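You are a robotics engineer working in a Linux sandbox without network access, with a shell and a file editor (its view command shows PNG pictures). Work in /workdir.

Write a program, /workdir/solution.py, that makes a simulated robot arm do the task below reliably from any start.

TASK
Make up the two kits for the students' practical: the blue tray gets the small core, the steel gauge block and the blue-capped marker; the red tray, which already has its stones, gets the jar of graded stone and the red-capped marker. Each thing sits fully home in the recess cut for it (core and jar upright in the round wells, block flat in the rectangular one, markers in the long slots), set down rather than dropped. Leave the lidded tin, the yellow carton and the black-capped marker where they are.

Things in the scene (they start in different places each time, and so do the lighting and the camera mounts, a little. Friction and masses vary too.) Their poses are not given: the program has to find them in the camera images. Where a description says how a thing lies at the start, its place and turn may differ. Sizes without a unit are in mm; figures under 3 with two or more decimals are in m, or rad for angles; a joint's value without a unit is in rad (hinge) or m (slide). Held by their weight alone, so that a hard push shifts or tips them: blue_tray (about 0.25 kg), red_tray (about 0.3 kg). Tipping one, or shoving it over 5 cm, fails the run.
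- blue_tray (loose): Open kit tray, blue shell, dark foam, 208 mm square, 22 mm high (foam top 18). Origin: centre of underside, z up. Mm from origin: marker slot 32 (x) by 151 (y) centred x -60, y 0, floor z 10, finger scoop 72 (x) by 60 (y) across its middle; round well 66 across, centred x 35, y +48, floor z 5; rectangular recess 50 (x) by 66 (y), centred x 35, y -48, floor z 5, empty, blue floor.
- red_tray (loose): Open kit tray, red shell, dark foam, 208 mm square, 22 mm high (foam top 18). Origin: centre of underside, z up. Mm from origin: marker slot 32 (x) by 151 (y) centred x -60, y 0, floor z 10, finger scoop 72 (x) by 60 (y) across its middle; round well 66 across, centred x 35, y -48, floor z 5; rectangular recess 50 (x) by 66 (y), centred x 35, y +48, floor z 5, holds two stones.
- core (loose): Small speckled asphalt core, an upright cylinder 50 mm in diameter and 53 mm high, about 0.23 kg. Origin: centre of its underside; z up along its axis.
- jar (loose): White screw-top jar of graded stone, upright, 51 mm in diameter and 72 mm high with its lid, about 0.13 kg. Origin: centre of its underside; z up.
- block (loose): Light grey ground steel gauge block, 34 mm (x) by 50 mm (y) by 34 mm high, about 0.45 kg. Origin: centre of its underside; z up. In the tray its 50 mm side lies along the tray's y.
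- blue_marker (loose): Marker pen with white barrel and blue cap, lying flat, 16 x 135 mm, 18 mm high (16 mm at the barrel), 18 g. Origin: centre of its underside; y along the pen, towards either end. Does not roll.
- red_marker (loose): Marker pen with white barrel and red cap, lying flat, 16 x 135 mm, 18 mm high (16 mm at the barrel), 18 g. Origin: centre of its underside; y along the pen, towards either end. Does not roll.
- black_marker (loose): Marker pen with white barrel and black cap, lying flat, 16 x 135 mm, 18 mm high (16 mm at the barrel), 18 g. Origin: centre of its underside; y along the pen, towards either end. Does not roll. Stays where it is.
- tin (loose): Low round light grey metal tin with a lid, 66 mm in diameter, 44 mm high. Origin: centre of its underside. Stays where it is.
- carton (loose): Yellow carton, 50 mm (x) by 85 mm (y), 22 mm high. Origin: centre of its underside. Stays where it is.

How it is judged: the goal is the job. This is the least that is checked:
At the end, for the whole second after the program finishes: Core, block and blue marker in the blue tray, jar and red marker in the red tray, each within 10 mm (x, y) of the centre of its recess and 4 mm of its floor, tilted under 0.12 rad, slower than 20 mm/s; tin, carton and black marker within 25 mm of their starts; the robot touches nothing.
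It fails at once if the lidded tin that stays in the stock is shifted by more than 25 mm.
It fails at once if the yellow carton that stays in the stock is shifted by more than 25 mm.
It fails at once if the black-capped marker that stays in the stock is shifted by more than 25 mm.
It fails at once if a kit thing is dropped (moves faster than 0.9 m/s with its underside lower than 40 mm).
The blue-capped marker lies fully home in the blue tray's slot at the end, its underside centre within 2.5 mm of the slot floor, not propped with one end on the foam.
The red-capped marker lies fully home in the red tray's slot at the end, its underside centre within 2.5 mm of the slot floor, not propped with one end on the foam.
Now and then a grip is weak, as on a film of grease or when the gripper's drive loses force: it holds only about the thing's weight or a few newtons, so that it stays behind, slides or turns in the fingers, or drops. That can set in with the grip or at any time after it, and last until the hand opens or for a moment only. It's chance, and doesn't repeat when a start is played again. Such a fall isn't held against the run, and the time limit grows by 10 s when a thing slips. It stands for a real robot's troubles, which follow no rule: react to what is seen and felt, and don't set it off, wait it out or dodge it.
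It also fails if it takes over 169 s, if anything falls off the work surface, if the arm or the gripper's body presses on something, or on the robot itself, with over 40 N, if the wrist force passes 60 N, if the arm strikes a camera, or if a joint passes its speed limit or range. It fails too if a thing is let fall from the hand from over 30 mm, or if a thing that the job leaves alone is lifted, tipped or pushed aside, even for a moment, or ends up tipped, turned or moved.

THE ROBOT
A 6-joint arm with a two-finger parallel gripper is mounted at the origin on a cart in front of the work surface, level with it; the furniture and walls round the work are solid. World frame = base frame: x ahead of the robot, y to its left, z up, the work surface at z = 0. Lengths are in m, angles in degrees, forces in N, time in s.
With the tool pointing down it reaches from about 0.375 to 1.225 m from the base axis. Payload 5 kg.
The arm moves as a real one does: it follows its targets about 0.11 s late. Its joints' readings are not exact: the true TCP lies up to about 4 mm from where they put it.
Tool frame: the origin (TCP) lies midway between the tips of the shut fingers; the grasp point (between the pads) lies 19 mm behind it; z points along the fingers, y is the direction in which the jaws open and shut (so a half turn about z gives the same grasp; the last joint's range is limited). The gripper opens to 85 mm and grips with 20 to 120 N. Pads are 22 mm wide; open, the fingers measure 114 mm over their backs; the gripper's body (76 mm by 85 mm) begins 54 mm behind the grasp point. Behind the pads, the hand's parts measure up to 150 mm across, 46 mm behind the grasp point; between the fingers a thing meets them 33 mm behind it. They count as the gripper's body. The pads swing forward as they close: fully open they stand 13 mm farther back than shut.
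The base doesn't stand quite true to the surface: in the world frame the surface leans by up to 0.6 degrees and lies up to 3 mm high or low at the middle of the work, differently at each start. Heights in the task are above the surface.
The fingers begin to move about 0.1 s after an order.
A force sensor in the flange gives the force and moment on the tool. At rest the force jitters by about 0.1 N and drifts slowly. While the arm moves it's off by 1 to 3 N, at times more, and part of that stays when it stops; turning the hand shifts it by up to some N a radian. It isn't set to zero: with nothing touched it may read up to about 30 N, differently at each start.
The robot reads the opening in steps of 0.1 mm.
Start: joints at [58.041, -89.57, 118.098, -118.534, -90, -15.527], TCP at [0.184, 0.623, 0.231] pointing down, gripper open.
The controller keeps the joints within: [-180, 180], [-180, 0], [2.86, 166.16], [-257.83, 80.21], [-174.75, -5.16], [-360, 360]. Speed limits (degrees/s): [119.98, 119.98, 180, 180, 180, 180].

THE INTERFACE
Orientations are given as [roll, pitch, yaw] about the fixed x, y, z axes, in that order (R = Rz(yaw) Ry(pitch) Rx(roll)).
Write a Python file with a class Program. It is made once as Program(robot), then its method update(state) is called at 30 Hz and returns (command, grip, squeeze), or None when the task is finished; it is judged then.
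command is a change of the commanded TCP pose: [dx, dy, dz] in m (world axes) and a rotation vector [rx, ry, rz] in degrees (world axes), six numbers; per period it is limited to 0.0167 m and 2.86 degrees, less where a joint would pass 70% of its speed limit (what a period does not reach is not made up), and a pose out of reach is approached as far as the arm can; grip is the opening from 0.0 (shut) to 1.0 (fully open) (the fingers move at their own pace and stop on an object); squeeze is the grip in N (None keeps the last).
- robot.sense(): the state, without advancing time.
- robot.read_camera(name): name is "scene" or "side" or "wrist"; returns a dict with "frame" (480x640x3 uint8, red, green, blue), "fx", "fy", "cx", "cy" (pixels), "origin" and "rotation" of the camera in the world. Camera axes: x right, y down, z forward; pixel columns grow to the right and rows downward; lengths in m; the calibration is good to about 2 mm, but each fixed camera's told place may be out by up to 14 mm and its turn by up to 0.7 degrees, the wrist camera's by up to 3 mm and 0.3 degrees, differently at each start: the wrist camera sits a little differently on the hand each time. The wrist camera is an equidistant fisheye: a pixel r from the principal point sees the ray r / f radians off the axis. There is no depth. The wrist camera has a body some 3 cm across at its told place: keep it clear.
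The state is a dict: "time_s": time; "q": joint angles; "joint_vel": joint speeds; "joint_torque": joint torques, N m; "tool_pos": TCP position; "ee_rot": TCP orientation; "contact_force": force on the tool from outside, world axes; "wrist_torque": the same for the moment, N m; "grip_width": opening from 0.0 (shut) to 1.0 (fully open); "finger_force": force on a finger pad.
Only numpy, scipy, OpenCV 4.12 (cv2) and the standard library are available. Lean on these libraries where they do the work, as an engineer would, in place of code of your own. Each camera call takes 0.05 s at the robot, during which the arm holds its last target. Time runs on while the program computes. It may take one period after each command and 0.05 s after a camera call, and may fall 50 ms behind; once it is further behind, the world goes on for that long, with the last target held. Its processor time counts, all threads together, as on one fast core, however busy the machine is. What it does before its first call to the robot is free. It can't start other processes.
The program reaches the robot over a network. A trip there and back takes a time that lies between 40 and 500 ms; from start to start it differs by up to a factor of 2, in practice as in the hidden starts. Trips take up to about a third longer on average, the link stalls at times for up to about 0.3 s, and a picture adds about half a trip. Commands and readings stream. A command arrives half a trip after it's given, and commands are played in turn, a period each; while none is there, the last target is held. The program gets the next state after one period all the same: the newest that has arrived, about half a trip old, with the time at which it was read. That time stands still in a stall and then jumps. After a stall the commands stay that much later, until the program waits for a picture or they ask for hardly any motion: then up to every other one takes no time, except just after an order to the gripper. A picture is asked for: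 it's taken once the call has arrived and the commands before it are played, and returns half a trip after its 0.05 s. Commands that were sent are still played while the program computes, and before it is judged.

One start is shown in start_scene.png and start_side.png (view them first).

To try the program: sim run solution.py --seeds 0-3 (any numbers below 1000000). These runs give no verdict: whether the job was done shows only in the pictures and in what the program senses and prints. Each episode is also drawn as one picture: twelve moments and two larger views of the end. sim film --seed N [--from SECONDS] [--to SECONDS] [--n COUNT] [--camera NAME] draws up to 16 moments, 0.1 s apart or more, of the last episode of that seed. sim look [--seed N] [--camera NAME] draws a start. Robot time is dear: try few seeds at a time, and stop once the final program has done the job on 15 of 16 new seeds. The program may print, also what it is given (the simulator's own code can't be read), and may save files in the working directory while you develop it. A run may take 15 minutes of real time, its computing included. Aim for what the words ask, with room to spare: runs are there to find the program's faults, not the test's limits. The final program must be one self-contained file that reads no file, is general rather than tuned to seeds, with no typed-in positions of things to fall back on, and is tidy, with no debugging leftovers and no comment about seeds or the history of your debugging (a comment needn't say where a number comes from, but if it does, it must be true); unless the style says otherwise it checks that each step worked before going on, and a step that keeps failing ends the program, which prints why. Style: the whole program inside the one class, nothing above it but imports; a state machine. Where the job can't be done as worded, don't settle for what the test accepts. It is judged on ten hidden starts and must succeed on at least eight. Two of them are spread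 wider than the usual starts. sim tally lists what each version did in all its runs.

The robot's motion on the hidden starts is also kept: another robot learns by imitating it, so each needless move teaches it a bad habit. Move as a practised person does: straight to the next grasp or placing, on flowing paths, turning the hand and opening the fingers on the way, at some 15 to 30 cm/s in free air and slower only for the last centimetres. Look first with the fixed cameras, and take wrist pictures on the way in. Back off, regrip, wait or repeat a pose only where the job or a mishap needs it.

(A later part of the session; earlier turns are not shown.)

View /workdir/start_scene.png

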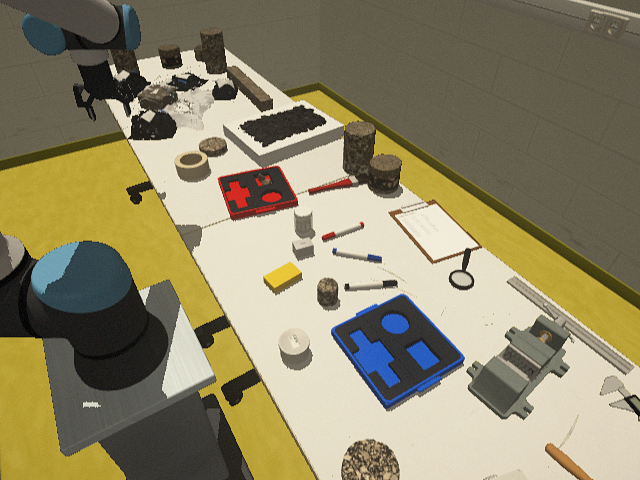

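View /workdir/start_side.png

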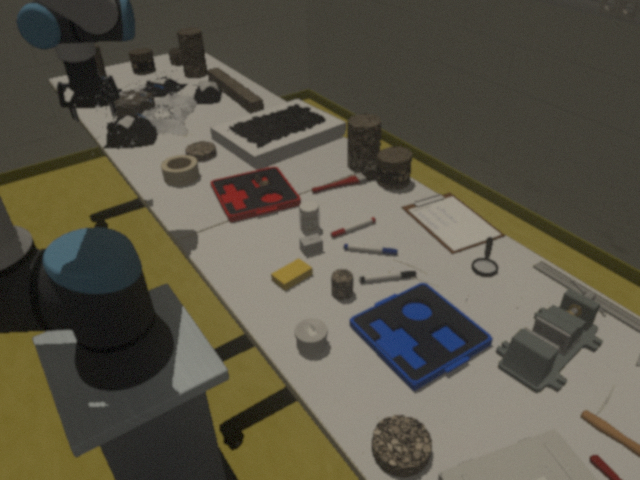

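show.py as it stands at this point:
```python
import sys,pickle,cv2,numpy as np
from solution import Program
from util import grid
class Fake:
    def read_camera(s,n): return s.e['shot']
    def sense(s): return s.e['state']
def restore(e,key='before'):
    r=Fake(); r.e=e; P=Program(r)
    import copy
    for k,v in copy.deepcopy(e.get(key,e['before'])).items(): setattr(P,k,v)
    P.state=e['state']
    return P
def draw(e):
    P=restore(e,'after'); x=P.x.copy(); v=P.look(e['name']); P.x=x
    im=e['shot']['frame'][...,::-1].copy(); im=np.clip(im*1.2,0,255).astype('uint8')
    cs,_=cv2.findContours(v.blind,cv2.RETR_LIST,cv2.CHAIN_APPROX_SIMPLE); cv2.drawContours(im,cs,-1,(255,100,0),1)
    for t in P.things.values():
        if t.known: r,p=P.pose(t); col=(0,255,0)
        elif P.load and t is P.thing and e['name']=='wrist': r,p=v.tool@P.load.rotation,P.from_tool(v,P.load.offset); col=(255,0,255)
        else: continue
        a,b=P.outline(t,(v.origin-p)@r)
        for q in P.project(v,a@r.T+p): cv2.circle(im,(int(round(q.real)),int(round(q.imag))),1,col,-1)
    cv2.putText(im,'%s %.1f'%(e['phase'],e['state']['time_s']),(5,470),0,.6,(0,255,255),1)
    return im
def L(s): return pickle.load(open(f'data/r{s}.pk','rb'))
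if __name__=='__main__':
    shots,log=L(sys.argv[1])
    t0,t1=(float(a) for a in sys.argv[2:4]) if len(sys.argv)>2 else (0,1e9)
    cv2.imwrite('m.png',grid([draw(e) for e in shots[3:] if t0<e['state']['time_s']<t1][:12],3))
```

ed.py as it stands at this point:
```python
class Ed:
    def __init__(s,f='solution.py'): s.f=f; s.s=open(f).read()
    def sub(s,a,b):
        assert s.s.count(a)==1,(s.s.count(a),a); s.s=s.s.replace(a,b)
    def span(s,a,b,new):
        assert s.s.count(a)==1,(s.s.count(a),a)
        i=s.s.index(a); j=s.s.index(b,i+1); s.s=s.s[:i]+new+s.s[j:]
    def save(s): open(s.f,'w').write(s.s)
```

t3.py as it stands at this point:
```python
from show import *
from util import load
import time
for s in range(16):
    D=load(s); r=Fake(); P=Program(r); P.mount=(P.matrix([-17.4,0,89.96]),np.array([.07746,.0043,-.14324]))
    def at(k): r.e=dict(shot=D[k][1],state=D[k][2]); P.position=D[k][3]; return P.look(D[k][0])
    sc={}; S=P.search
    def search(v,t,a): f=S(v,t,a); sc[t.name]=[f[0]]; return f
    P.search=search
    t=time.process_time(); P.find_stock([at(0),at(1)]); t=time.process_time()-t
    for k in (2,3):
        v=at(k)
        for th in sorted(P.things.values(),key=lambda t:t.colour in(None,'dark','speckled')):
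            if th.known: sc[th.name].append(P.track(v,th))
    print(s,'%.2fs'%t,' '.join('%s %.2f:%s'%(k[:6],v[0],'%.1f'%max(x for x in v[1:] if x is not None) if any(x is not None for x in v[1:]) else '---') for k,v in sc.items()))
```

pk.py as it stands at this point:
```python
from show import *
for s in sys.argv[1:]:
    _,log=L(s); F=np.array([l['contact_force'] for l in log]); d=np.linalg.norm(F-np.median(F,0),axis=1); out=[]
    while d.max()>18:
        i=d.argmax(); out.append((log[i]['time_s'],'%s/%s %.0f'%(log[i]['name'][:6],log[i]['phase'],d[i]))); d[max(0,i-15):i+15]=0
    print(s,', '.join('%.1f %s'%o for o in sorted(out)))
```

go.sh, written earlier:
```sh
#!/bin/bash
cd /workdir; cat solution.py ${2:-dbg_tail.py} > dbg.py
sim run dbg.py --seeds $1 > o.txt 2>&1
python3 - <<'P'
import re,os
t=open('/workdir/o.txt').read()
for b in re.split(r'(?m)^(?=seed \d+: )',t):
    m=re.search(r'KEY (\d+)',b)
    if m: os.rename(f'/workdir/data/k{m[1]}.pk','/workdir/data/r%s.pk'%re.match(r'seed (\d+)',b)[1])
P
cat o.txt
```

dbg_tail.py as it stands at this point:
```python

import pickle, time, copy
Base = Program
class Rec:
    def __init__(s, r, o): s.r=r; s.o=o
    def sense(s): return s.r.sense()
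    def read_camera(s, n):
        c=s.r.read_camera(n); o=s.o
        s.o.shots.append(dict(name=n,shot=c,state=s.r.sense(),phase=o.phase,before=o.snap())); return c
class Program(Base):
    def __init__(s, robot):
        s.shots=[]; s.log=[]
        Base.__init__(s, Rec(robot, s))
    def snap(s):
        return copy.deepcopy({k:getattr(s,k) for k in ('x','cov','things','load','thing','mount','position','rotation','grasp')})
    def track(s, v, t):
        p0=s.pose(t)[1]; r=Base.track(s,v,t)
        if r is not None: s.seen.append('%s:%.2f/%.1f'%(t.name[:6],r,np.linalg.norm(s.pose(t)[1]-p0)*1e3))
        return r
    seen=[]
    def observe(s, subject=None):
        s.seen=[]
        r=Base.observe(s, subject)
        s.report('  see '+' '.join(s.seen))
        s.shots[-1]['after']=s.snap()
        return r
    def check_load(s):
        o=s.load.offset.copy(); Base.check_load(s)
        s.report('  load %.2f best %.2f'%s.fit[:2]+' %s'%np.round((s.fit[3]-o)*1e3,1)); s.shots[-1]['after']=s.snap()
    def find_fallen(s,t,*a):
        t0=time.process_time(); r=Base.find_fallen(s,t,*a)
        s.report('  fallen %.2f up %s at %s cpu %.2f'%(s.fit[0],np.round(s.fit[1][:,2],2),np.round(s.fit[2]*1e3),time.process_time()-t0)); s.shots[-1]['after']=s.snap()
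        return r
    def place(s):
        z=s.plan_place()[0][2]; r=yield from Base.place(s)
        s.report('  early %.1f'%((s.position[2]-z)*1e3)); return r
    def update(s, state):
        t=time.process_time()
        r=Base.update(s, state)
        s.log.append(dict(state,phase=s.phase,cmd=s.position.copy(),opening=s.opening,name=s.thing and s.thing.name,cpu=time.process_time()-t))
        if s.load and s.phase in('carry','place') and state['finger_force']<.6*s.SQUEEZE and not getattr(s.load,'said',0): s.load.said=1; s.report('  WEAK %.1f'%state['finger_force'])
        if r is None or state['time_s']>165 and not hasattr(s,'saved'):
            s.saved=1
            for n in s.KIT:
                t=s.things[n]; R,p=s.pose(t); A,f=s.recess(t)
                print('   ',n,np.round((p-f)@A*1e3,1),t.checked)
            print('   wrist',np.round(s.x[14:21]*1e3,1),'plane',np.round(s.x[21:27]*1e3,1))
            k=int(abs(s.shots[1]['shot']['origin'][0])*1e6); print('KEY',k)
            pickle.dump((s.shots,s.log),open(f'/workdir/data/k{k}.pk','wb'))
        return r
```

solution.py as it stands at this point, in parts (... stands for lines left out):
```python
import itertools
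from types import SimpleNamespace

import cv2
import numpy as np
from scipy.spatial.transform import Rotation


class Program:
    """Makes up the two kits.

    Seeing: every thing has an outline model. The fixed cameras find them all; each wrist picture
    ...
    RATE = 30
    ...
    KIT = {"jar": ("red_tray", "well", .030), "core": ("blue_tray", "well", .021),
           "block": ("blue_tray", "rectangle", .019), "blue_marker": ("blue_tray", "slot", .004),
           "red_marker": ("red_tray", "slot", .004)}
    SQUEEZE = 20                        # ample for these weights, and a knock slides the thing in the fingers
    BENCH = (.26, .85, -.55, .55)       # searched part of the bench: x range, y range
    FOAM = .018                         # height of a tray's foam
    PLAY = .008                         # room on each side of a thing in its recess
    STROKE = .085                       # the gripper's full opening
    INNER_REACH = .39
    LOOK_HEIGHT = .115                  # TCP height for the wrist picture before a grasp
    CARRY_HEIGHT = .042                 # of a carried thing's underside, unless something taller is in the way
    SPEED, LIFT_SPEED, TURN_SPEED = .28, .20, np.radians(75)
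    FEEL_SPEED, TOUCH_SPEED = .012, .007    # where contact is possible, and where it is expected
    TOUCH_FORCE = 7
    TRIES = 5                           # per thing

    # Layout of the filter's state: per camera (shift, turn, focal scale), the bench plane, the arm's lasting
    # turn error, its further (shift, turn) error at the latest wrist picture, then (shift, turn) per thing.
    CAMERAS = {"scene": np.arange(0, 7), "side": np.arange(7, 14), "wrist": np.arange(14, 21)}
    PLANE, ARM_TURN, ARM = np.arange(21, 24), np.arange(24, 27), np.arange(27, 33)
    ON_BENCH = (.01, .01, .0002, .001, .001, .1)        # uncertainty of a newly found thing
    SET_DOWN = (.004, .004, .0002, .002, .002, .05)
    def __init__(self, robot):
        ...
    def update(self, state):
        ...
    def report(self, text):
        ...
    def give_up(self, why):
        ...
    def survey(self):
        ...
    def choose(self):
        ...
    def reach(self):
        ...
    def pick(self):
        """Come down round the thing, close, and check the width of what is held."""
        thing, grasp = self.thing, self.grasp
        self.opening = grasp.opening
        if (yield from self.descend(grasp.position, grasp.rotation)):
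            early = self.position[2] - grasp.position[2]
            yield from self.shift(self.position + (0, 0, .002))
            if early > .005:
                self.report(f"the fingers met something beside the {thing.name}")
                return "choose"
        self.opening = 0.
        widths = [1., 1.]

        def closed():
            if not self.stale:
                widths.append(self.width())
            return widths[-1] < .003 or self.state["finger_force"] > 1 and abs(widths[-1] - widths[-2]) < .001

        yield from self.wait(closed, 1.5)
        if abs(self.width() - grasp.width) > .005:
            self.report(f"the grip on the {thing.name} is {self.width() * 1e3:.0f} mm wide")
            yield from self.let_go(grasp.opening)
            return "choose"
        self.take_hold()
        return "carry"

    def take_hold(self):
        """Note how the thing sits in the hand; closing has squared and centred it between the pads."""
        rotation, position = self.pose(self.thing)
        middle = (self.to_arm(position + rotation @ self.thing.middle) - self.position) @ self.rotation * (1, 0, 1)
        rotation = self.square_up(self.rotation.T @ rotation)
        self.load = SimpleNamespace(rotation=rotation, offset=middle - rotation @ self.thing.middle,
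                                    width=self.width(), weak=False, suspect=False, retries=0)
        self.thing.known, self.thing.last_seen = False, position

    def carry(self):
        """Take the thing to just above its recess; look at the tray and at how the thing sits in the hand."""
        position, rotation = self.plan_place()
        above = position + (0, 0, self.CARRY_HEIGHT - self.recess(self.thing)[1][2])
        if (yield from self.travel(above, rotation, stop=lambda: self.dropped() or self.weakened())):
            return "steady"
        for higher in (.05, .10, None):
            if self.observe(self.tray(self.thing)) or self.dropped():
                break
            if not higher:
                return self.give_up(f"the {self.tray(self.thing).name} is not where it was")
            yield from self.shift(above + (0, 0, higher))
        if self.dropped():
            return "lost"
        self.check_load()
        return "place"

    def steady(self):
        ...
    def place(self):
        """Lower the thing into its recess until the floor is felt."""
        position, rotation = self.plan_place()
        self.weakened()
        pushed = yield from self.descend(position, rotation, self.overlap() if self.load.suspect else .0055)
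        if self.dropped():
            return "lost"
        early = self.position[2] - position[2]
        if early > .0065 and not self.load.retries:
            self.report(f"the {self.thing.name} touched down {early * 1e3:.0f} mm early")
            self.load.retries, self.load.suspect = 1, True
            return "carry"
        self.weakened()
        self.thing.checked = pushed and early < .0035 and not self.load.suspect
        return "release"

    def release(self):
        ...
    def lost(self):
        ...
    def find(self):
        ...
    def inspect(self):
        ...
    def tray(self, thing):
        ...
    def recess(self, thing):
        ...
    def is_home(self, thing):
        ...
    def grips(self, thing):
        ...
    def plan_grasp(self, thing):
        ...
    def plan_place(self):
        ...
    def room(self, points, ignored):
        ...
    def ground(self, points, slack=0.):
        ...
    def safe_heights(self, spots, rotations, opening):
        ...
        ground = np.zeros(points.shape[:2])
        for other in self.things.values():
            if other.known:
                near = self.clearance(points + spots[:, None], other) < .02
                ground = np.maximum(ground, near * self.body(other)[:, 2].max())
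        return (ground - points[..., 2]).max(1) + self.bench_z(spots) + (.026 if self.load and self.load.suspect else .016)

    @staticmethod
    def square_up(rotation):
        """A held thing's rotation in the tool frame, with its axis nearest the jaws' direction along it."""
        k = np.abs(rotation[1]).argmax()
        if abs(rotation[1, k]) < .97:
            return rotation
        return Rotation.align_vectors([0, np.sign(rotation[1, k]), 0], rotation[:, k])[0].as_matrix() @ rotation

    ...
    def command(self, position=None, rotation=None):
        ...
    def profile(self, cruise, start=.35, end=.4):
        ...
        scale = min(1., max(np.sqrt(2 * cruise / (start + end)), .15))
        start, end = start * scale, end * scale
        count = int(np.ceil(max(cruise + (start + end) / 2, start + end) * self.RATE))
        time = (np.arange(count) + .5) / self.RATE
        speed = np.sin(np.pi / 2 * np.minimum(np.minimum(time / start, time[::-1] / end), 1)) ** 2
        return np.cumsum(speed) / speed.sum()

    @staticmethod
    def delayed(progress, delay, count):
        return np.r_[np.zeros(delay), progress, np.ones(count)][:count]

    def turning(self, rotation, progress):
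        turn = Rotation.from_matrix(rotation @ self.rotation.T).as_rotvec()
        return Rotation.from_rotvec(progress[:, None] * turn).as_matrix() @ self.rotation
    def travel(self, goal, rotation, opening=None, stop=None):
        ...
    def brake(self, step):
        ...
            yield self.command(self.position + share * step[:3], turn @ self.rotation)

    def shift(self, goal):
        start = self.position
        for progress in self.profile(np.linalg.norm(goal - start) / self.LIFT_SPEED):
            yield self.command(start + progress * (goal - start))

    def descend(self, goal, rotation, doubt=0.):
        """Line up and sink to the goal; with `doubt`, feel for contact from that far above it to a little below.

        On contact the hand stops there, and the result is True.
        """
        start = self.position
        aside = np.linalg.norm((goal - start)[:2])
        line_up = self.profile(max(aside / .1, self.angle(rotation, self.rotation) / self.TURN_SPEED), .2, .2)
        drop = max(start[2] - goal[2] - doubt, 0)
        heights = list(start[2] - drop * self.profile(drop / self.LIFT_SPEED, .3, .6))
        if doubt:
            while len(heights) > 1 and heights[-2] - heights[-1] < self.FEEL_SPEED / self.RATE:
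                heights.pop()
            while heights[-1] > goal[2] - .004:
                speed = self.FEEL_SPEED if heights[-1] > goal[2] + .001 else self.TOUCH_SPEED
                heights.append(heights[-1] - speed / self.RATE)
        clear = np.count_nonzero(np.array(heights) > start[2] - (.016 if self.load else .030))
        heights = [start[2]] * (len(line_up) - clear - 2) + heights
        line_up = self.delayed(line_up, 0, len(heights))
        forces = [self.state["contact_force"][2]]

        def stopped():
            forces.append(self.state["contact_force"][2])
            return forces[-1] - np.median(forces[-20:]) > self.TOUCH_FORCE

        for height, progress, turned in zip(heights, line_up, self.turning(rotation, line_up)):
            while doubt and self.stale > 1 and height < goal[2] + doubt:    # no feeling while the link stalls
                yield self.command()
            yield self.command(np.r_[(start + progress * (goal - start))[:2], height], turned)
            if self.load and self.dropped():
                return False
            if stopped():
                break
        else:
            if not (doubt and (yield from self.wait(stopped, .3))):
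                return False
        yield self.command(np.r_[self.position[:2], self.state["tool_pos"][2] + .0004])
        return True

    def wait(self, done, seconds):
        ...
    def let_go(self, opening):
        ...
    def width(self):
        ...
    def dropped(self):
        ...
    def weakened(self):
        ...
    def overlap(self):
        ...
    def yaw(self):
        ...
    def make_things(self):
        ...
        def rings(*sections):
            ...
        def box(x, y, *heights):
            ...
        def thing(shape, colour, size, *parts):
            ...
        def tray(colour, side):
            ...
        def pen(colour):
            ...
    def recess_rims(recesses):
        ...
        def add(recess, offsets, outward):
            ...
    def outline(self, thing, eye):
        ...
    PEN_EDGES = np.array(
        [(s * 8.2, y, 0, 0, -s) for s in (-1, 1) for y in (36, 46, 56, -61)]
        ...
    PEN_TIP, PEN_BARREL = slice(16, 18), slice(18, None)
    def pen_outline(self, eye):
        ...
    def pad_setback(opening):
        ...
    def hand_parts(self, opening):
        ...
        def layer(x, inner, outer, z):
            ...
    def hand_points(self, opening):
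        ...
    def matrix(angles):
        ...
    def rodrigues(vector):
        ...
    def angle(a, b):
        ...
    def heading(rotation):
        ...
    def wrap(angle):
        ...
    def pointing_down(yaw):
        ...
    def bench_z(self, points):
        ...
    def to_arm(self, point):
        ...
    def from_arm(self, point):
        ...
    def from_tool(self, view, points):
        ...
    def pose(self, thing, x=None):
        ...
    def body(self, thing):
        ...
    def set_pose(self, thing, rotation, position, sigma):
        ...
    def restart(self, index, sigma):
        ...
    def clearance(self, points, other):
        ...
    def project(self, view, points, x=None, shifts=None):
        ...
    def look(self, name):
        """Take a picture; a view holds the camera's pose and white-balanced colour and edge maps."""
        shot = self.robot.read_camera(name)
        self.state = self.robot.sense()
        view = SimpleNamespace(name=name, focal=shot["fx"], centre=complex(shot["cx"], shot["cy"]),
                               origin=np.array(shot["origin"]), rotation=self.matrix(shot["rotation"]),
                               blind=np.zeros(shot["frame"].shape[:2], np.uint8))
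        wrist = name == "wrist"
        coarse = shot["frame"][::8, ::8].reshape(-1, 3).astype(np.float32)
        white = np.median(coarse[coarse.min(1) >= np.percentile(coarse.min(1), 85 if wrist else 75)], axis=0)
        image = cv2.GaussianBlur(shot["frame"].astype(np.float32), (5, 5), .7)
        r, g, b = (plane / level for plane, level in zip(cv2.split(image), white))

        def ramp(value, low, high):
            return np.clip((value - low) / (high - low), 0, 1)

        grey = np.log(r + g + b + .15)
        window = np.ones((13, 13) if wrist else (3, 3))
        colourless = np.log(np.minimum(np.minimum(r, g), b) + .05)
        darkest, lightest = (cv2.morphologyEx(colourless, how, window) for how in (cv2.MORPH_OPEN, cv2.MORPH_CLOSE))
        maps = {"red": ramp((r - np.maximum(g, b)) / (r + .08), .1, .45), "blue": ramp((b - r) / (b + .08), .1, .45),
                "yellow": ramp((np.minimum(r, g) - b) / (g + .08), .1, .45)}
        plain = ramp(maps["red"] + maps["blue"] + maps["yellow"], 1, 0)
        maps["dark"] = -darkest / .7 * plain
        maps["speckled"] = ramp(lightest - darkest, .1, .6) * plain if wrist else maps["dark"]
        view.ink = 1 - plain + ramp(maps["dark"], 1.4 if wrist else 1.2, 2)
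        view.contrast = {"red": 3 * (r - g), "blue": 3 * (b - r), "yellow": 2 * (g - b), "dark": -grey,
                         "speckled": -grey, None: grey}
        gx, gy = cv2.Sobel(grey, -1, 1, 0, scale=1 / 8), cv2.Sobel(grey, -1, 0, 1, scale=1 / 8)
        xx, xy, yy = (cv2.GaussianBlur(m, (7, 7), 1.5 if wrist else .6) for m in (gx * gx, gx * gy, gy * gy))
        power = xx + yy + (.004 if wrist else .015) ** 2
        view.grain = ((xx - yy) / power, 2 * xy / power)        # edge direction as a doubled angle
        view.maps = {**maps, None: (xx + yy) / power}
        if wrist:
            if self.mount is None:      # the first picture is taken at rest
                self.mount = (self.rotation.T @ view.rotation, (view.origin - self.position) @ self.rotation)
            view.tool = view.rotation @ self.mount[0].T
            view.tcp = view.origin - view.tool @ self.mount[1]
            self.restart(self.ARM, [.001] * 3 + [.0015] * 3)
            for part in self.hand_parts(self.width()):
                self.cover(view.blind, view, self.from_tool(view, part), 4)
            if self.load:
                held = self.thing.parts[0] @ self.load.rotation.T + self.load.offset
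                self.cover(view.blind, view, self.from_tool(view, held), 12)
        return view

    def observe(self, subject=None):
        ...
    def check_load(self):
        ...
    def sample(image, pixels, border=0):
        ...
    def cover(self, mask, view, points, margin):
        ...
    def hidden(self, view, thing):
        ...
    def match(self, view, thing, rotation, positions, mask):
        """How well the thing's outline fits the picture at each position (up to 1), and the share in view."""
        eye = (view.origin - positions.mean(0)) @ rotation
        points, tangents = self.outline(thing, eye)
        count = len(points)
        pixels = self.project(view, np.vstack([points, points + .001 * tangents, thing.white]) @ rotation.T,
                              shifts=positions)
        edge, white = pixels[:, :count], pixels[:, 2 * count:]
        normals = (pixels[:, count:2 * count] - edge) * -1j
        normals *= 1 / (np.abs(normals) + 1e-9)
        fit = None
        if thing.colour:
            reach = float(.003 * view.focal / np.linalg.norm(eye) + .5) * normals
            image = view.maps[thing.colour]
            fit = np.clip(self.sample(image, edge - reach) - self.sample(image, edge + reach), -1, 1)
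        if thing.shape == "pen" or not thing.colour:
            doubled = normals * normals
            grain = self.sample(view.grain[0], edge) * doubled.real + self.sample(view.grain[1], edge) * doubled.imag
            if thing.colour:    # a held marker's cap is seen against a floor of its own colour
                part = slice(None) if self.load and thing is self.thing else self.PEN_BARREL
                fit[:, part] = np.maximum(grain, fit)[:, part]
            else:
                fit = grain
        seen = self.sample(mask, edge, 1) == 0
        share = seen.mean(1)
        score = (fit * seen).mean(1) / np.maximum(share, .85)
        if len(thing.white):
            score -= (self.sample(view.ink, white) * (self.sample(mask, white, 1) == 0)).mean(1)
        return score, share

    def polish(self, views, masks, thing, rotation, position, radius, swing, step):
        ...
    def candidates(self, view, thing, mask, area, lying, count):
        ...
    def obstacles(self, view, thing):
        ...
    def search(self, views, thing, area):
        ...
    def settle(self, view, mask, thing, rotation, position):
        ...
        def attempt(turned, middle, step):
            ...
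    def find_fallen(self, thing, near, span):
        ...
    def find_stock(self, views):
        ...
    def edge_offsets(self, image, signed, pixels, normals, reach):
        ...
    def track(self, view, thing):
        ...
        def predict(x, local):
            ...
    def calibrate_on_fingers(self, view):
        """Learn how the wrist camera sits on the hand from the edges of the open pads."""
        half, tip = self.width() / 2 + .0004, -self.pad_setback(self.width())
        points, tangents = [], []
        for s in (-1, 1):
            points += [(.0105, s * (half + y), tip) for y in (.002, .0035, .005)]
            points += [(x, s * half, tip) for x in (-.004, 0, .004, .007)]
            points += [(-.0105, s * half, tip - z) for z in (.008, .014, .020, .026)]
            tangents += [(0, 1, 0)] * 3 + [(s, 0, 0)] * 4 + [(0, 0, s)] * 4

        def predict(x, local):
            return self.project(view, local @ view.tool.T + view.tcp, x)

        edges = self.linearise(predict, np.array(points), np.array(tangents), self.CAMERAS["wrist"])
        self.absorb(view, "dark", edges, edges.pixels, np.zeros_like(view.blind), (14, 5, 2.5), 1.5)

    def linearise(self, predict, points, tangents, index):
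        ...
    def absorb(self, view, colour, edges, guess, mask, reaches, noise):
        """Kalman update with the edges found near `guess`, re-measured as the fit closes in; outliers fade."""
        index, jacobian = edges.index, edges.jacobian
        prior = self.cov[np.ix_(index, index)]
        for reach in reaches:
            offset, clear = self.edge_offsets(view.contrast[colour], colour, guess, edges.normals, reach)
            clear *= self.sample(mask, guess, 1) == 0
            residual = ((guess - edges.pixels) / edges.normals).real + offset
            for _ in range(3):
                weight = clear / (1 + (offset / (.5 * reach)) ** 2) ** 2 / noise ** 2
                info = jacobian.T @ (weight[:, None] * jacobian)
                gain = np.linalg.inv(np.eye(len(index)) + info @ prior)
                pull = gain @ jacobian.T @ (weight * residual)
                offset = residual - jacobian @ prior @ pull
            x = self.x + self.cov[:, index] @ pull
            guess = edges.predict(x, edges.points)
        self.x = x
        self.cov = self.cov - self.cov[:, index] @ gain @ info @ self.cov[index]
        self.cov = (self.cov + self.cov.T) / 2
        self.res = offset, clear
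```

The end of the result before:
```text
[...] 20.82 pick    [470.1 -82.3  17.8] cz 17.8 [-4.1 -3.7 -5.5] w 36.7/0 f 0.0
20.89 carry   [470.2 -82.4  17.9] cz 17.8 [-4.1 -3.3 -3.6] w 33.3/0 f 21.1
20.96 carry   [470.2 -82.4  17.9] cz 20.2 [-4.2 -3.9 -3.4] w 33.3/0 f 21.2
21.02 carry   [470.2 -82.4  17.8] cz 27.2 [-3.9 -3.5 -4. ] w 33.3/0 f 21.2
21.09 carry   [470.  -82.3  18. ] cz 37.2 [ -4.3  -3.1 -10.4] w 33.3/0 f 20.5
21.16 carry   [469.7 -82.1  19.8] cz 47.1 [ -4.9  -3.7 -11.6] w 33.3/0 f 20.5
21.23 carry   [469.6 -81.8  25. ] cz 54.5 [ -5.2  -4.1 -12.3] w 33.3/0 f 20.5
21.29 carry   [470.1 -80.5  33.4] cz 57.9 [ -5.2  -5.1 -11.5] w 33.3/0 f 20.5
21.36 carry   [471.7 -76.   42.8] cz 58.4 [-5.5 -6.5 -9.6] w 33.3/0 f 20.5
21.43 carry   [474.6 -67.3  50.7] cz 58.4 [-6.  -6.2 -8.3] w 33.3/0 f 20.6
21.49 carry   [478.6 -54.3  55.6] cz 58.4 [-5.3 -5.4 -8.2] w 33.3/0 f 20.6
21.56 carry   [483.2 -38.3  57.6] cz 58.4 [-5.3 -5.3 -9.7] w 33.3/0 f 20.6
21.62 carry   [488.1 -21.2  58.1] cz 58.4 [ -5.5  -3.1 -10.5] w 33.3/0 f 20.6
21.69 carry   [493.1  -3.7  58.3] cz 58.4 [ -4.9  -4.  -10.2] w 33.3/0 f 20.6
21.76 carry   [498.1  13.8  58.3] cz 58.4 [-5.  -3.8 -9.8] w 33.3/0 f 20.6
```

```bash
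cd /workdir; python3 - <<'E'
from show import *
np.set_printoptions(precision=3,suppress=True,linewidth=200)
for s,a,b in ((9,21.7,22.8),(18,18.85,19.15)):
  _,log=L(s)
  for l in log:
    if a<l['time_s']<b: print('%.2f'%l['time_s'],l['tool_pos'],l['contact_force'].round(1),l['wrist_torque'].round(2),'%.2f %.2f'%(l['grip_width']*85,l['finger_force']))
  print()
E
```

```text
21.73 [0.496 0.005 0.058] [ -4.1  -3.9 -10.2] [ 0.02 -0.13  0.06] 33.34 20.56
21.76 [0.498 0.014 0.058] [-5.  -3.8 -9.8] [ 0.03 -0.13  0.07] 33.34 20.56
21.79 [0.501 0.023 0.058] [-4.1 -3.2 -8.7] [ 0.03 -0.12  0.04] 33.34 20.56
21.82 [0.503 0.031 0.058] [-3.5 -3.6 -8.2] [ 0.04 -0.13  0.04] 33.34 20.56
21.86 [0.506 0.04  0.058] [-4.4 -3.9 -9.1] [ 0.04 -0.13  0.05] 33.34 20.56
21.89 [0.508 0.049 0.058] [-3.1 -3.2 -8.2] [ 0.03 -0.11  0.04] 33.34 20.56
21.93 [0.511 0.058 0.058] [-4.4 -2.3 -9.5] [ 0.03 -0.13  0.03] 33.34 20.56
21.96 [0.513 0.067 0.058] [-4.7 -4.  -8.6] [ 0.05 -0.11  0.06] 33.34 20.56
21.99 [0.516 0.075 0.058] [-4.9 -3.3 -8.3] [ 0.05 -0.13  0.05] 33.34 20.56
22.02 [0.519 0.084 0.058] [-3.9 -3.9 -8.3] [ 0.04 -0.12  0.04] 33.34 20.56
22.06 [0.521 0.093 0.058] [-4.4 -3.8 -9.1] [ 0.04 -0.12  0.03] 33.34 20.56
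22.09 [0.524 0.102 0.058] [ -4.8  -3.2 -10. ] [ 0.05 -0.12  0.03] 33.34 20.56
22.12 [0.526 0.11  0.058] [-3.6 -3.4 -9.7] [ 0.04 -0.12  0.03] 33.34 20.56
22.16 [0.529 0.119 0.058] [-4.2 -3.2 -8.9] [ 0.04 -0.11  0.02] 33.34 20.56
22.19 [0.531 0.128 0.058] [-4.8 -3.  -9.1] [ 0.04 -0.12  0.02] 33.34 20.56
22.23 [0.534 0.137 0.058] [-3.8 -3.1 -7.7] [ 0.06 -0.1   0.02] 33.34 19.97
22.26 [0.536 0.146 0.058] [ -5.8  -2.7 -12.1] [-0.03  0.07  0.05] 32.94 28.78
22.29 [0.539 0.154 0.058] [ -5.4  -3.1 -10.4] [ 0.04 -0.1   0.04] 32.94 28.78
22.32 [0.541 0.163 0.058] [-6.  -2.4 -9.4] [ 0.08 -0.13  0.01] 32.94 28.78
22.36 [0.544 0.172 0.058] [-3.9 -3.  -9.2] [ 0.07 -0.14  0.02] 32.94 28.78
22.39 [0.547 0.181 0.058] [-4.6 -2.5 -9.5] [ 0.06 -0.14  0.02] 32.94 28.78
22.43 [0.549 0.189 0.058] [-4.2 -2.8 -9.4] [ 0.06 -0.12  0.01] 32.94 28.78
22.46 [0.552 0.198 0.058] [-3.7 -3.6 -9.1] [ 0.07 -0.11  0.01] 32.94 28.78
22.49 [0.554 0.207 0.058] [-4.2 -2.6 -9.2] [ 0.09 -0.13 -0.01] 32.94 28.78
22.52 [0.557 0.216 0.058] [-3.1 -2.4 -9.1] [ 0.13 -0.12  0.  ] 32.94 28.78
22.56 [0.559 0.224 0.058] [ -2.5  -1.7 -10.1] [ 0.2  -0.15 -0.  ] 32.94 28.78
22.59 [0.562 0.232 0.058] [ -2.3  -1.4 -10.1] [ 0.26 -0.16 -0.  ] 32.94 28.78
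22.62 [0.564 0.24  0.058] [-4.3 -1.5 -9.4] [ 0.32 -0.19  0.  ] 32.94 28.78
22.66 [0.566 0.246 0.058] [ -3.8  -1.2 -10.3] [ 0.37 -0.19  0.  ] 32.94 28.78
22.69 [0.567 0.252 0.058] [ -3.9  -1.3 -10.9] [ 0.4 -0.2 -0. ] 32.94 28.78
22.73 [0.569 0.257 0.058] [ -4.3  -1.2 -10.4] [ 0.41 -0.2   0.  ] 32.94 28.78

18.88 [0.444 0.073 0.023] [-4.3 -7.9 -6.3] [-0.01  0.01 -0.04] 33.34 20.34
18.92 [0.444 0.073 0.026] [-4.2 -8.3 -5.9] [ 0.05  0.02 -0.04] 33.34 20.35
18.95 [0.444 0.073 0.03 ] [-4.4 -6.8 -5.5] [ 0.14  0.02 -0.04] 33.34 20.35
18.98 [0.445 0.072 0.034] [-4.2 -5.7 -1.5] [ 0.24  0.02 -0.06] 33.34 20.38
19.02 [0.445 0.07  0.04 ] [-3.7 -6.4 -1.4] [ 0.19 -0.04 -0.04] 33.21 20.05
19.05 [0.445 0.068 0.046] [-3.3 -6.8 -4.2] [ 0.38  0.02 -0.03] 32.94 28.98
19.08 [0.446 0.064 0.052] [-2.9 -6.4 -4.2] [ 0.35  0.03 -0.03] 32.94 28.98
19.12 [0.446 0.059 0.058] [-3.  -7.  -4.6] [ 0.33  0.04 -0.03] 32.94 28.98
```

```bash
cd /workdir; python3 - <<'E'
from ed import Ed
e=Ed()
e.sub("from scipy.spatial.transform","from scipy.spatial import ConvexHull\nfrom scipy.spatial.transform")
e.sub("self.width() / 2 + .0004","self.width() / 2 + .0007")
e.sub('''    FEEL_SPEED, TOUCH_SPEED = .012, .007    # where contact is possible, and where it is expected
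''','''    # When feeling for contact the target leads the measured height by no more than this, which bounds the
    # force whatever the link's delay: where contact is possible, and where it is expected.
    FEEL_LEAD, TOUCH_LEAD = .0019, .0012
''')
e.sub("TOUCH_FORCE = 7","TOUCH_FORCE = 6")
e.span("        self.opening = 0.\n","        widths =",'''        self.opening = 0.
        yield from self.wait(lambda: False, .25)
        view = self.look("wrist")       # while the fingers close: the thing as it sits in the hand
''')
e.sub("widths = [1., 1.]","widths = [1., self.width()]")
e.sub("        self.take_hold()\n","        self.take_hold(view)\n")
e.span("    def take_hold(","    def carry(",'')
e.span("    def check_load(","    @staticmethod\n    def sample",'''    def take_hold(self, view):
        """Note how the thing sits in the hand, and how a strip of its surface looks from the wrist."""
        thing = self.thing
        rotation, position = self.pose(thing)
        # Closing has squared and centred it between the pads.
        middle = (self.to_arm(position + rotation @ thing.middle) - self.position) @ self.rotation * (1, 0, 1)
        rotation = self.square_up(self.rotation.T @ rotation)
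        offset = middle - rotation @ thing.middle
        eye = self.mount[1]
        planes = ConvexHull(thing.parts[0] @ rotation.T + offset).equations
        rays = np.stack(np.meshgrid(np.arange(-.05, .08, .0008), np.linspace(-.3, .3, 9) * self.width(), 0), -1)
        rays = rays.reshape(-1, 3) - eye
        slope = rays @ planes[:, :3].T
        reach = -(planes[:, :3] @ eye + planes[:, 3]) / np.where(slope == 0, 1e-12, slope)
        enter, leave = np.where(slope < 0, reach, -9).max(1), np.where(slope > 0, reach, 9).min(1)
        strip = (eye + enter[:, None] * rays)[enter < leave]
        self.load = SimpleNamespace(
            rotation=rotation, offset=offset, width=self.width(), force=self.state["finger_force"],
            strip=(strip - offset) @ rotation, weak=False, suspect=False, retries=0,
            looks=self.sample(self.texture(view), self.project(view, self.from_tool(view, strip))))
        thing.known, thing.last_seen = False, position

    @staticmethod
    def texture(view):
        """Fine detail, levelled so that shadows count for little."""
        detail = cv2.GaussianBlur(view.contrast[None], (5, 5), .8) - cv2.GaussianBlur(view.contrast[None], (13, 13), 2.5)
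        return detail / (np.abs(detail) + .012)

    def check_load(self):
        """Compare the held thing with how it looked when gripped: has it slid or turned between the pads?"""
        view, thing, load = self.view, self.thing, self.load
        texture, pivot = self.texture(view), np.array([0, 0, -.012])

        def best_fit(pitches, along, down):
            slides = np.stack(np.meshgrid(along, 0, down), -1).reshape(-1, 3)
            fits = []
            for pitch in np.radians(pitches):
                turn = self.rodrigues((0, pitch, 0))
                rotation, offset = turn @ load.rotation, pivot + turn @ (load.offset - pivot)
                points = self.from_tool(view, load.strip @ rotation.T + offset)
                looks = self.sample(texture, self.project(view, points, shifts=slides @ view.tool.T))
                scores = looks @ load.looks / (np.linalg.norm(looks, axis=1) * np.linalg.norm(load.looks) + 1e-9)
                fits.append((scores.max() - .1 * abs(pitch), rotation, offset + slides[scores.argmax()]))
            return max(fits, key=lambda fit: fit[0])

        near = np.array([-.0005, 0, .0005])
        same = best = best_fit([0], near, near)
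        if same[0] < .6:
            along = np.arange(-.02, .02, .001) if thing.shape == "pen" else np.arange(-2, 3) * .001
            best = best_fit(np.arange(-39, 40, 3), along, np.arange(-.002, self.overlap(), .001)[:4 if thing.shape == "pen" else None])
        self.fit = same[0], *best
        if best[0] > max(same[0] + .1, .3):
            self.report(f"the {thing.name} has shifted in the fingers")
            load.rotation, load.offset, load.suspect = best[1], best[2], True
        load.doubt = self.overlap() if best[0] < .3 else .006 if load.suspect else .002

''')
e.sub('''            if thing.colour:    # a held marker's cap is seen against a floor of its own colour
                part = slice(None) if self.load and thing is self.thing else self.PEN_BARREL
                fit[:, part] = np.maximum(grain, fit)[:, part]
''','''            if thing.colour:
                fit[:, self.PEN_BARREL] = np.maximum(grain, fit)[:, self.PEN_BARREL]
''')
e.sub('''        self.weakened()
        pushed = yield from self.descend(position, rotation, self.overlap() if self.load.suspect else .0055)
''','''        self.load.force = self.state["finger_force"]
        pushed = yield from self.descend(position, rotation, self.load.doubt)
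''')
e.sub("self.load.retries, self.load.suspect = 1, True","self.load.retries, self.load.suspect = 1, True")
e.span("    def descend(","    def wait(",'''    def descend(self, goal, rotation, doubt=0.):
        """Line up and sink to the goal; with `doubt`, feel for contact from that far above it to a little below.

        On contact the hand stops there, and the result is True.
        """
        start = self.position
        aside = np.linalg.norm((goal - start)[:2])
        line_up = self.profile(max(aside / .1, self.angle(rotation, self.rotation) / self.TURN_SPEED), .2, .2)
        drop = max(start[2] - goal[2] - doubt, 0)
        heights = start[2] - drop * self.profile(drop / self.LIFT_SPEED, .3, .6)
        clear = np.count_nonzero(heights > start[2] - (.016 if self.load else .030))
        heights = np.r_[np.full(max(len(line_up) - clear - 2, 0), start[2]), heights]
        heights = np.pad(heights, (0, max(len(line_up) - len(heights), 0) + bool(doubt) * 12 * self.RATE), "edge")
        line_up = self.delayed(line_up, 0, len(heights))
        forces, feeling = [self.state["contact_force"][2]], False
        for height, progress, turned in zip(heights, line_up, self.turning(rotation, line_up)):
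            measured = self.state["tool_pos"][2]
            if doubt:       # a jump in the pads' force means that the thing has slid, and hangs lower
                feeling |= height < heights[-1] + .0003 or abs(self.state["finger_force"] - self.load.force) > 4
            if feeling:
                lead = self.FEEL_LEAD if measured > goal[2] + .001 else self.TOUCH_LEAD
                height = np.clip(measured - lead, self.position[2] - .0004, self.position[2])
            yield self.command(np.r_[(start + progress * (goal - start))[:2], height], turned)
            forces.append(self.state["contact_force"][2])
            if self.load and (self.dropped() or measured < goal[2] - .003):
                break
            if forces[-1] - np.median(forces[-20:]) > self.TOUCH_FORCE:
                yield self.command(np.r_[self.position[:2], self.state["tool_pos"][2] + .0004])
                return True
        return False

''')
e.span('        plain = ramp(',"        view.contrast =",'''        plain = ramp(maps["red"] + maps["blue"] + maps["yellow"], 1, .6)
        maps["dark"] = -darkest / .7 * plain
        maps["speckled"] = ramp(lightest - darkest, .1, .45) * plain if wrist else maps["dark"]
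        view.ink = 1 - plain + ramp(maps["dark"], 1.4 if wrist else 1.2, 2)
''')
e.sub("        self.res = offset, clear\n","")
e.save()
e=Ed('dbg_tail.py'); e.sub("np.round((s.fit[3]-o)*1e3,1))","np.round((s.fit[3]-o)*1e3,1)+' doubt %.0f'%(s.load.doubt*1e3))"); e.save()
E
export OMP_NUM_THREADS=1 OPENBLAS_NUM_THREADS=1; python3 - <<'E'
from show import *
out=[]
for s in (9,12,13,14,15,16,17,18):
    shots,_=L(s); row=[]
    for e in shots[3:]:
        P=restore(e); v=P.look('wrist'); t=P.things['core']
        if t.known:
            sc=P.track(v,t)
            if sc is not None: row.append('%.2f%s'%(sc,'T' if t.placed else ''))
    print(s,*row)
E
python3 t3.py | cut -c1-200; ./go.sh 19-24 | grep -v " see "; python3 pk.py 19 20 21 22 23 24
```

```text
9 0.64 0.68T 0.71T 0.70T
12 0.91 0.94T 0.89T
13 0.73 0.84T 0.74T 0.86T
14 0.65 0.71 0.83T 0.78T
15 0.76 0.73T 0.63T
16 0.54 0.62 0.88T 0.70T
17 0.91 0.80T 0.88T
18 0.92 0.77T 0.78T 0.86T 0.86T
0 0.76s blue_t 0.68:0.9 red_tr 0.77:0.9 carton 0.76:0.9 core 0.97:1.0 jar 0.83:0.7 blue_m 0.80:1.0 red_ma 0.81:0.9 tin 0.73:--- block 0.78:0.9 black_ 0.92:1.0
1 0.69s blue_t 0.81:0.8 red_tr 0.75:0.9 carton 0.95:--- core 0.96:0.6 jar 0.69:0.9 blue_m 0.85:0.9 red_ma 0.81:0.9 tin 0.66:0.9 block 0.66:0.9 black_ 0.87:1.0
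2 0.81s blue_t 0.85:1.0 red_tr 0.69:0.9 carton 0.85:0.9 core 0.92:1.0 jar 0.54:1.0 blue_m 0.89:1.0 red_ma 0.91:1.0 tin 0.66:0.9 block 0.66:0.9 black_ 0.82:1.0
3 0.88s blue_t 0.80:1.0 red_tr 0.78:0.9 carton 0.89:0.8 core 0.99:0.9 jar 0.86:0.6 blue_m 0.68:0.9 red_ma 0.79:1.0 tin 0.76:0.9 block 0.77:0.8 black_ 0.86:1.0
4 1.04s blue_t 0.87:0.8 red_tr 0.79:0.9 carton 0.82:0.9 core 0.96:0.9 jar 0.54:0.8 blue_m 0.61:0.9 red_ma 0.77:1.0 tin 0.61:--- block 0.66:0.8 black_ 0.59:1.0
5 0.92s blue_t 0.90:1.0 red_tr 0.71:0.9 carton 0.92:--- core 0.96:1.0 jar 0.52:0.9 blue_m 0.63:1.0 red_ma 0.80:1.0 tin 0.59:0.9 block 0.65:0.9 black_ 0.89:1.0
6 0.76s blue_t 0.79:0.9 red_tr 0.73:0.9 carton 0.93:1.0 core 0.97:0.9 jar 0.60:0.8 blue_m 0.58:1.0 red_ma 0.70:1.0 tin 0.61:0.8 block 0.64:0.9 black_ 0.87:1.0
7 1.13s blue_t 0.81:1.1 red_tr 0.68:0.9 carton 0.80:0.9 core 0.96:0.9 jar 0.71:0.8 blue_m 0.59:1.0 red_ma 0.70:1.0 tin 0.67:--- block 0.67:0.9 black_ 0.83:1.0
8 0.83s blue_t 0.87:1.0 red_tr 0.76:0.9 carton 0.82:1.0 core 0.96:0.8 jar 0.82:0.8 blue_m 0.65:1.0 red_ma 0.69:1.0 tin 0.59:0.8 block 0.66:0.9 black_ 0.84:1.0
9 0.87s blue_t 0.79:0.9 red_tr 0.77:0.8 carton 0.70:0.8 core 0.93:0.7 jar 0.61:0.8 blue_m 0.62:0.9 red_ma 0.73:1.0 tin 0.62:0.8 block 0.65:--- black_ 0.77:1.0
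10 0.84s blue_t 0.80:1.0 red_tr 0.73:0.9 carton 0.69:--- core 0.82:0.9 jar 0.65:0.8 blue_m 0.61:1.0 red_ma 0.67:1.0 tin 0.64:0.9 block 0.76:0.9 black_ 0.76:1.0
11 0.94s blue_t 0.83:0.9 red_tr 0.85:1.0 carton 0.86:0.9 core 0.85:1.0 jar 0.69:0.9 blue_m 0.74:1.0 red_ma 0.84:1.0 tin 0.60:0.9 block 0.65:0.9 black_ 0.74:1.0
12 0.80s blue_t 0.67:1.0 red_tr 0.79:0.9 carton 0.89:0.9 core 0.92:1.0 jar 0.83:0.7 blue_m 0.67:1.0 red_ma 0.72:1.0 tin 0.72:--- block 0.78:0.9 black_ 0.75:1.0
13 1.06s blue_t 0.81:1.0 red_tr 0.73:0.9 carton 0.95:--- core 0.98:0.6 jar 0.86:0.8 blue_m 0.86:1.0 red_ma 0.84:1.0 tin 0.74:0.9 block 0.80:0.9 black_ 0.86:1.0
14 0.95s blue_t 0.83:0.9 red_tr 0.78:0.9 carton 0.91:0.7 core 0.91:0.6 jar 0.56:0.8 blue_m 0.65:1.0 red_ma 0.74:1.0 tin 0.70:0.8 block 0.75:0.9 black_ 0.73:1.0
15 0.66s blue_t 0.74:0.9 red_tr 0.77:0.9 carton 0.93:0.8 core 0.87:0.9 jar 0.60:0.8 blue_m 0.66:1.0 red_ma 0.74:0.9 tin 0.54:0.8 block 0.51:0.8 black_ 0.84:0.9
seed 19: ran (39.09 s, 1.12 s of it while the program computed)
  peaks (forces smoothed over 0.04 s; joint_speed as a share of its limit): {'wrist_N': 22.82, 'joint_speed': 0.42}
  printed:
       6.7 s    load 0.63 best 0.63 [0.  0.  0.5] doubt 2
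       8.2 s    early -1.7
       8.4 s  the jar is set down
      13.7 s    load 0.97 best 0.97 [0. 0. 0.] doubt 2
      14.8 s    early 0.3
      15.1 s  the core is set down
      21.2 s    load 0.46 best 0.52 [ 5.1  0.  -2.1] doubt 2
      22.3 s    early 0.6
      22.6 s  the block is set down
      27.8 s    load 0.82 best 0.82 [ 0.  0. -0.] doubt 2
      28.9 s    early 0.5
      29.1 s  the blue_marker is set down
      35.0 s    load 0.58 best 0.60 [4.5 0.  0.8] doubt 2
      36.3 s    early -0.4
      36.5 s  the red_marker is set down
      37.6 s  both kits are made up
        jar [-0.9 -0.9  0. ] True
        core [ 0.5 -0.4  0. ] True
        block [0.4 0.2 0. ] True
        blue_marker [ 0.1  0.2 -0. ] True
        red_marker [-0.1 -0.1 -0. ] True
       wrist [ 1.7 -1.2 -0.1 -0.8 -1.4 -0.3  0.3] plane [ 0.3  1.9  5.9  1.9  3.5 -3.3]
    KEY 78805
seed 20: ran (40.6 s, 1.3 s of it while the program computed)
  peaks (forces smoothed over 0.04 s; joint_speed as a share of its limit): {'wrist_N': 31.31, 'joint_speed': 0.52}
  printed:
       8.1 s    load 0.57 best 0.59 [-1.  0.  3.] doubt 2
       9.5 s    early -1.1
       9.8 s  the jar is set down
      15.4 s    load 0.91 best 0.91 [0. 0. 0.] doubt 2
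      16.6 s    early -0.1
      16.9 s  the core is set down
      22.1 s    load 0.48 best 0.50 [-1.  0.  2.] doubt 2
      23.2 s    early 0.6
      23.5 s  the block is set down
      28.8 s    load 0.45 best 0.45 [-0.8  0.  -2. ] doubt 2
      30.2 s    early -0.5
      30.5 s  the blue_marker is set down
      36.5 s    load 0.53 best 0.53 [0. 0. 0.] doubt 2
      37.9 s    early -0.6
      38.1 s  the red_marker is set down
      39.2 s  both kits are made up
        jar [-0.3  0.5  0. ] True
        core [-0.4  1.1 -0.1] True
        block [ 0.6  0.2 -0.1] True
        blue_marker [ 0.3  0.2 -0. ] True
        red_marker [ 1.3  0.7 -0. ] True
       wrist [-0.3 -0.3  1.5  0.1  1.3  1.   0.1] plane [ 1.5  3.6 -7.1  1.8  2.3 -8.2]
    KEY 63253
seed 21: ran (43.07 s, 0.99 s of it while the program computed)
  peaks (forces smoothed over 0.04 s; joint_speed as a share of its limit): {'wrist_N': 25.52, 'joint_speed': 0.45}
  printed:
       7.8 s    load 0.57 best 0.58 [3.  0.  1.9] doubt 2
       9.0 s    early 0.2
       9.3 s  the jar is set down
      15.3 s    load 0.96 best 0.96 [0. 0. 0.] doubt 2
      16.5 s    early 0.1
      16.8 s  the core is set down
      22.3 s    load 0.36 best 0.43 [-1.4  0.  -1. ] doubt 2
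      23.4 s    early 0.0
      23.7 s  the block is set down
      29.9 s    load 0.75 best 0.75 [ 0.   0.  -0.5] doubt 2
      30.1 s    WEAK 8.8
      32.2 s    early 6.2
      32.5 s  the blue_marker is set down
      33.6 s    fallen 0.80 up [0. 0. 1.] at [424. 400.  10.] cpu 0.07
      33.6 s  the blue_marker is home
      39.1 s    load 0.72 best 0.72 [0. 0. 0.] doubt 2
      40.3 s    early 0.2
      40.6 s  the red_marker is set down
      41.6 s  both kits are made up
        jar [-0.3 -2.6  0. ] True
        core [-0.1  0.1 -0. ] True
        block [ 0.3  0.2 -0. ] True
        blue_marker [ 2.8  1.1 -0. ] True
        red_marker [ 3.2 -1.3 -0. ] True
       wrist [ 0.1  0.5  1.8 -1.2 -2.2  0.3  0.4] plane [ 1.7 -6.2 -3.6  3.3  0.7 -9.6]
    KEY 82581
seed 22: ran (49.19 s, 1.19 s of it while the program computed)
  peaks (forces smoothed over 0.04 s; joint_speed as a share of its limit): {'wrist_N': 22.36, 'joint_speed': 0.5}
  printed:
       7.6 s    load 0.59 best 0.60 [ 1.  0. -2.] doubt 2
       9.2 s    early -0.7
       9.5 s  the jar is set down
      15.1 s    load 0.96 best 0.96 [0. 0. 0.] doubt 2
      16.4 s    early -0.3
      16.8 s  the core is set down
      23.7 s  the block has shifted in the fingers
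      23.7 s    load 0.17 best 0.36 [ 4.9  0.  -2.1] doubt 6
      24.8 s    early 5.0
      25.2 s  the block is set down
      26.3 s    fallen 0.91 up [0.1  0.08 0.99] at [ 502. -375.    9.] cpu 0.05
      26.3 s  the block is found
      29.4 s    load 0.64 best 0.64 [ 0.5  0.  -0.5] doubt 2
      30.1 s    early 5.7
      30.4 s  the block is set down
      31.5 s    fallen 0.92 up [0. 0. 1.] at [ 507. -373.    5.] cpu 0.04
      31.5 s  the block is home
      37.0 s    load 0.72 best 0.72 [ 0.   0.  -0.5] doubt 2
      38.2 s    early 0.4
      38.5 s  the blue_marker is set down
      45.0 s    load 0.65 best 0.65 [0. 0. 0.] doubt 2
      46.4 s    early -0.2
      46.6 s  the red_marker is set down
      47.8 s  both kits are made up
        jar [-1.  -0.3 -0.1] True
        core [-0.1  0.2  0.2] True
        block [-0.3  0.4  0. ] True
        blue_marker [ 0.3  0.  -0. ] True
        red_marker [ 0.6  1.1 -0. ] True
       wrist [-0.4 -1.  -0.3 -0.9 -0.2  1.4  0.8] plane [ -1.5  -4.1  -1.8   3.1   1.6 -10.4]
    KEY 60467
seed 23: ran (43.96 s, 1.11 s of it while the program computed)
  peaks (forces smoothed over 0.04 s; joint_speed as a share of its limit): {'wrist_N': 24.3, 'joint_speed': 0.54}
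  printed:
       8.1 s    load 0.60 best 0.60 [0. 0. 0.] doubt 2
       9.6 s    early -1.9
       9.9 s  the jar is set down
      15.9 s    load 0.96 best 0.96 [0. 0. 0.] doubt 2
      17.0 s    early 0.0
      17.3 s  the core is set down
      23.5 s  the block has shifted in the fingers
      23.5 s    load 0.36 best 0.53 [-3.6  0.   3. ] doubt 6
      25.4 s    early -2.2
      25.7 s  the block is set down
      26.8 s    fallen 0.94 up [ 0. -0.  1.] at [454. 308.   5.] cpu 0.07
      26.8 s  the block is home
      32.3 s    load 0.70 best 0.70 [0. 0. 0.] doubt 2
      33.6 s    early -0.7
      33.9 s  the blue_marker is set down
      39.8 s    load 0.28 best 0.34 [4.4 0.  0.8] doubt 2
      41.1 s    early -0.3
      41.4 s  the red_marker is set down
      42.5 s  both kits are made up
        jar [ 0.7  0.5 -0.1] True
        core [-0.  -0.4 -0. ] True
        block [-0.   5.9 -0. ] True
        blue_marker [ 0.   0.1 -0. ] True
        red_marker [ 1.4  0.9 -0. ] True
       wrist [ 0.1 -1.   2.2  1.2 -2.4 -0.1  0.5] plane [ 3.9  1.2 -5.   4.2  1.5 -7.6]
    KEY 69229
seed 24: ran (47.45 s, 1.52 s of it while the program computed)
  peaks (forces smoothed over 0.04 s; joint_speed as a share of its limit): {'wrist_N': 22.87, 'joint_speed': 0.45}
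  printed:
       9.0 s    load 0.70 best 0.70 [ 0.  0. -0.] doubt 2
      10.3 s    early -0.3
      10.6 s  the jar is set down
      16.0 s    load 0.94 best 0.94 [0. 0. 0.] doubt 2
      17.8 s    early -4.3
      18.1 s  the core is set down
      19.2 s    fallen 0.93 up [-0.  0.  1.] at [ 627. -255.    5.] cpu 0.06
      19.2 s  the core is home
      23.0 s    WEAK 0.0
      23.2 s  the block slipped out of the fingers
      27.9 s  the block has shifted in the fingers
      27.9 s    load 0.15 best 0.39 [ 6.3  0.  -1.4] doubt 6
      29.2 s    early 2.8
      29.5 s  the block is set down
      30.6 s    fallen 0.89 up [0. 0. 1.] at [ 624. -353.    5.] cpu 0.08
      30.6 s  the block is home
      36.2 s    load 0.62 best 0.62 [0. 0. 0.] doubt 2
      37.6 s    early -0.7
      37.8 s  the blue_marker is set down
      43.5 s    load 0.61 best 0.61 [ 0.  0. -0.] doubt 2
      44.6 s    early 0.3
      44.9 s  the red_marker is set down
      46.0 s  both kits are made up
        jar [-0.4 -0.1 -0.2] True
        core [-0.6  0.4  0.1] True
        block [-4.7 -0.2  0. ] True
        blue_marker [0.1 0.1 0. ] True
        red_marker [-1.3 -0.3  0. ] True
       wrist [ 1.8  2.2  0.8 -1.5  2.7  1.3 -0.2] plane [ 0.7  4.3  6.6  2.   3.1 -8.1]
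    KEY 74772
seed 19 drawn, picture: /workdir/pics/film_45_19.png
seed 20 drawn, picture: /workdir/pics/film_45_20.png
seed 21 drawn, picture: /workdir/pics/film_45_21.png
seed 22 drawn, picture: /workdir/pics/film_45_22.png
seed 23 drawn, picture: /workdir/pics/film_45_23.png
seed 24 drawn, picture: /workdir/pics/film_45_24.png
6 run
19 14.9 core/release 21, 22.4 block/release 18, 28.9 blue_m/release 26, 36.3 red_ma/release 24
20 16.7 core/release 19, 23.2 block/release 22, 30.3 blue_m/release 35, 38.0 red_ma/release 25
21 32.3 blue_m/release 30, 40.4 red_ma/release 20
22 9.3 jar/release 18, 16.5 core/release 23, 25.0 block/release 23, 38.4 blue_m/release 23, 46.5 red_ma/release 20
23 33.7 blue_m/release 25, 41.2 red_ma/release 27
24 29.3 block/release 21, 37.6 blue_m/release 23, 44.8 red_ma/release 23
```

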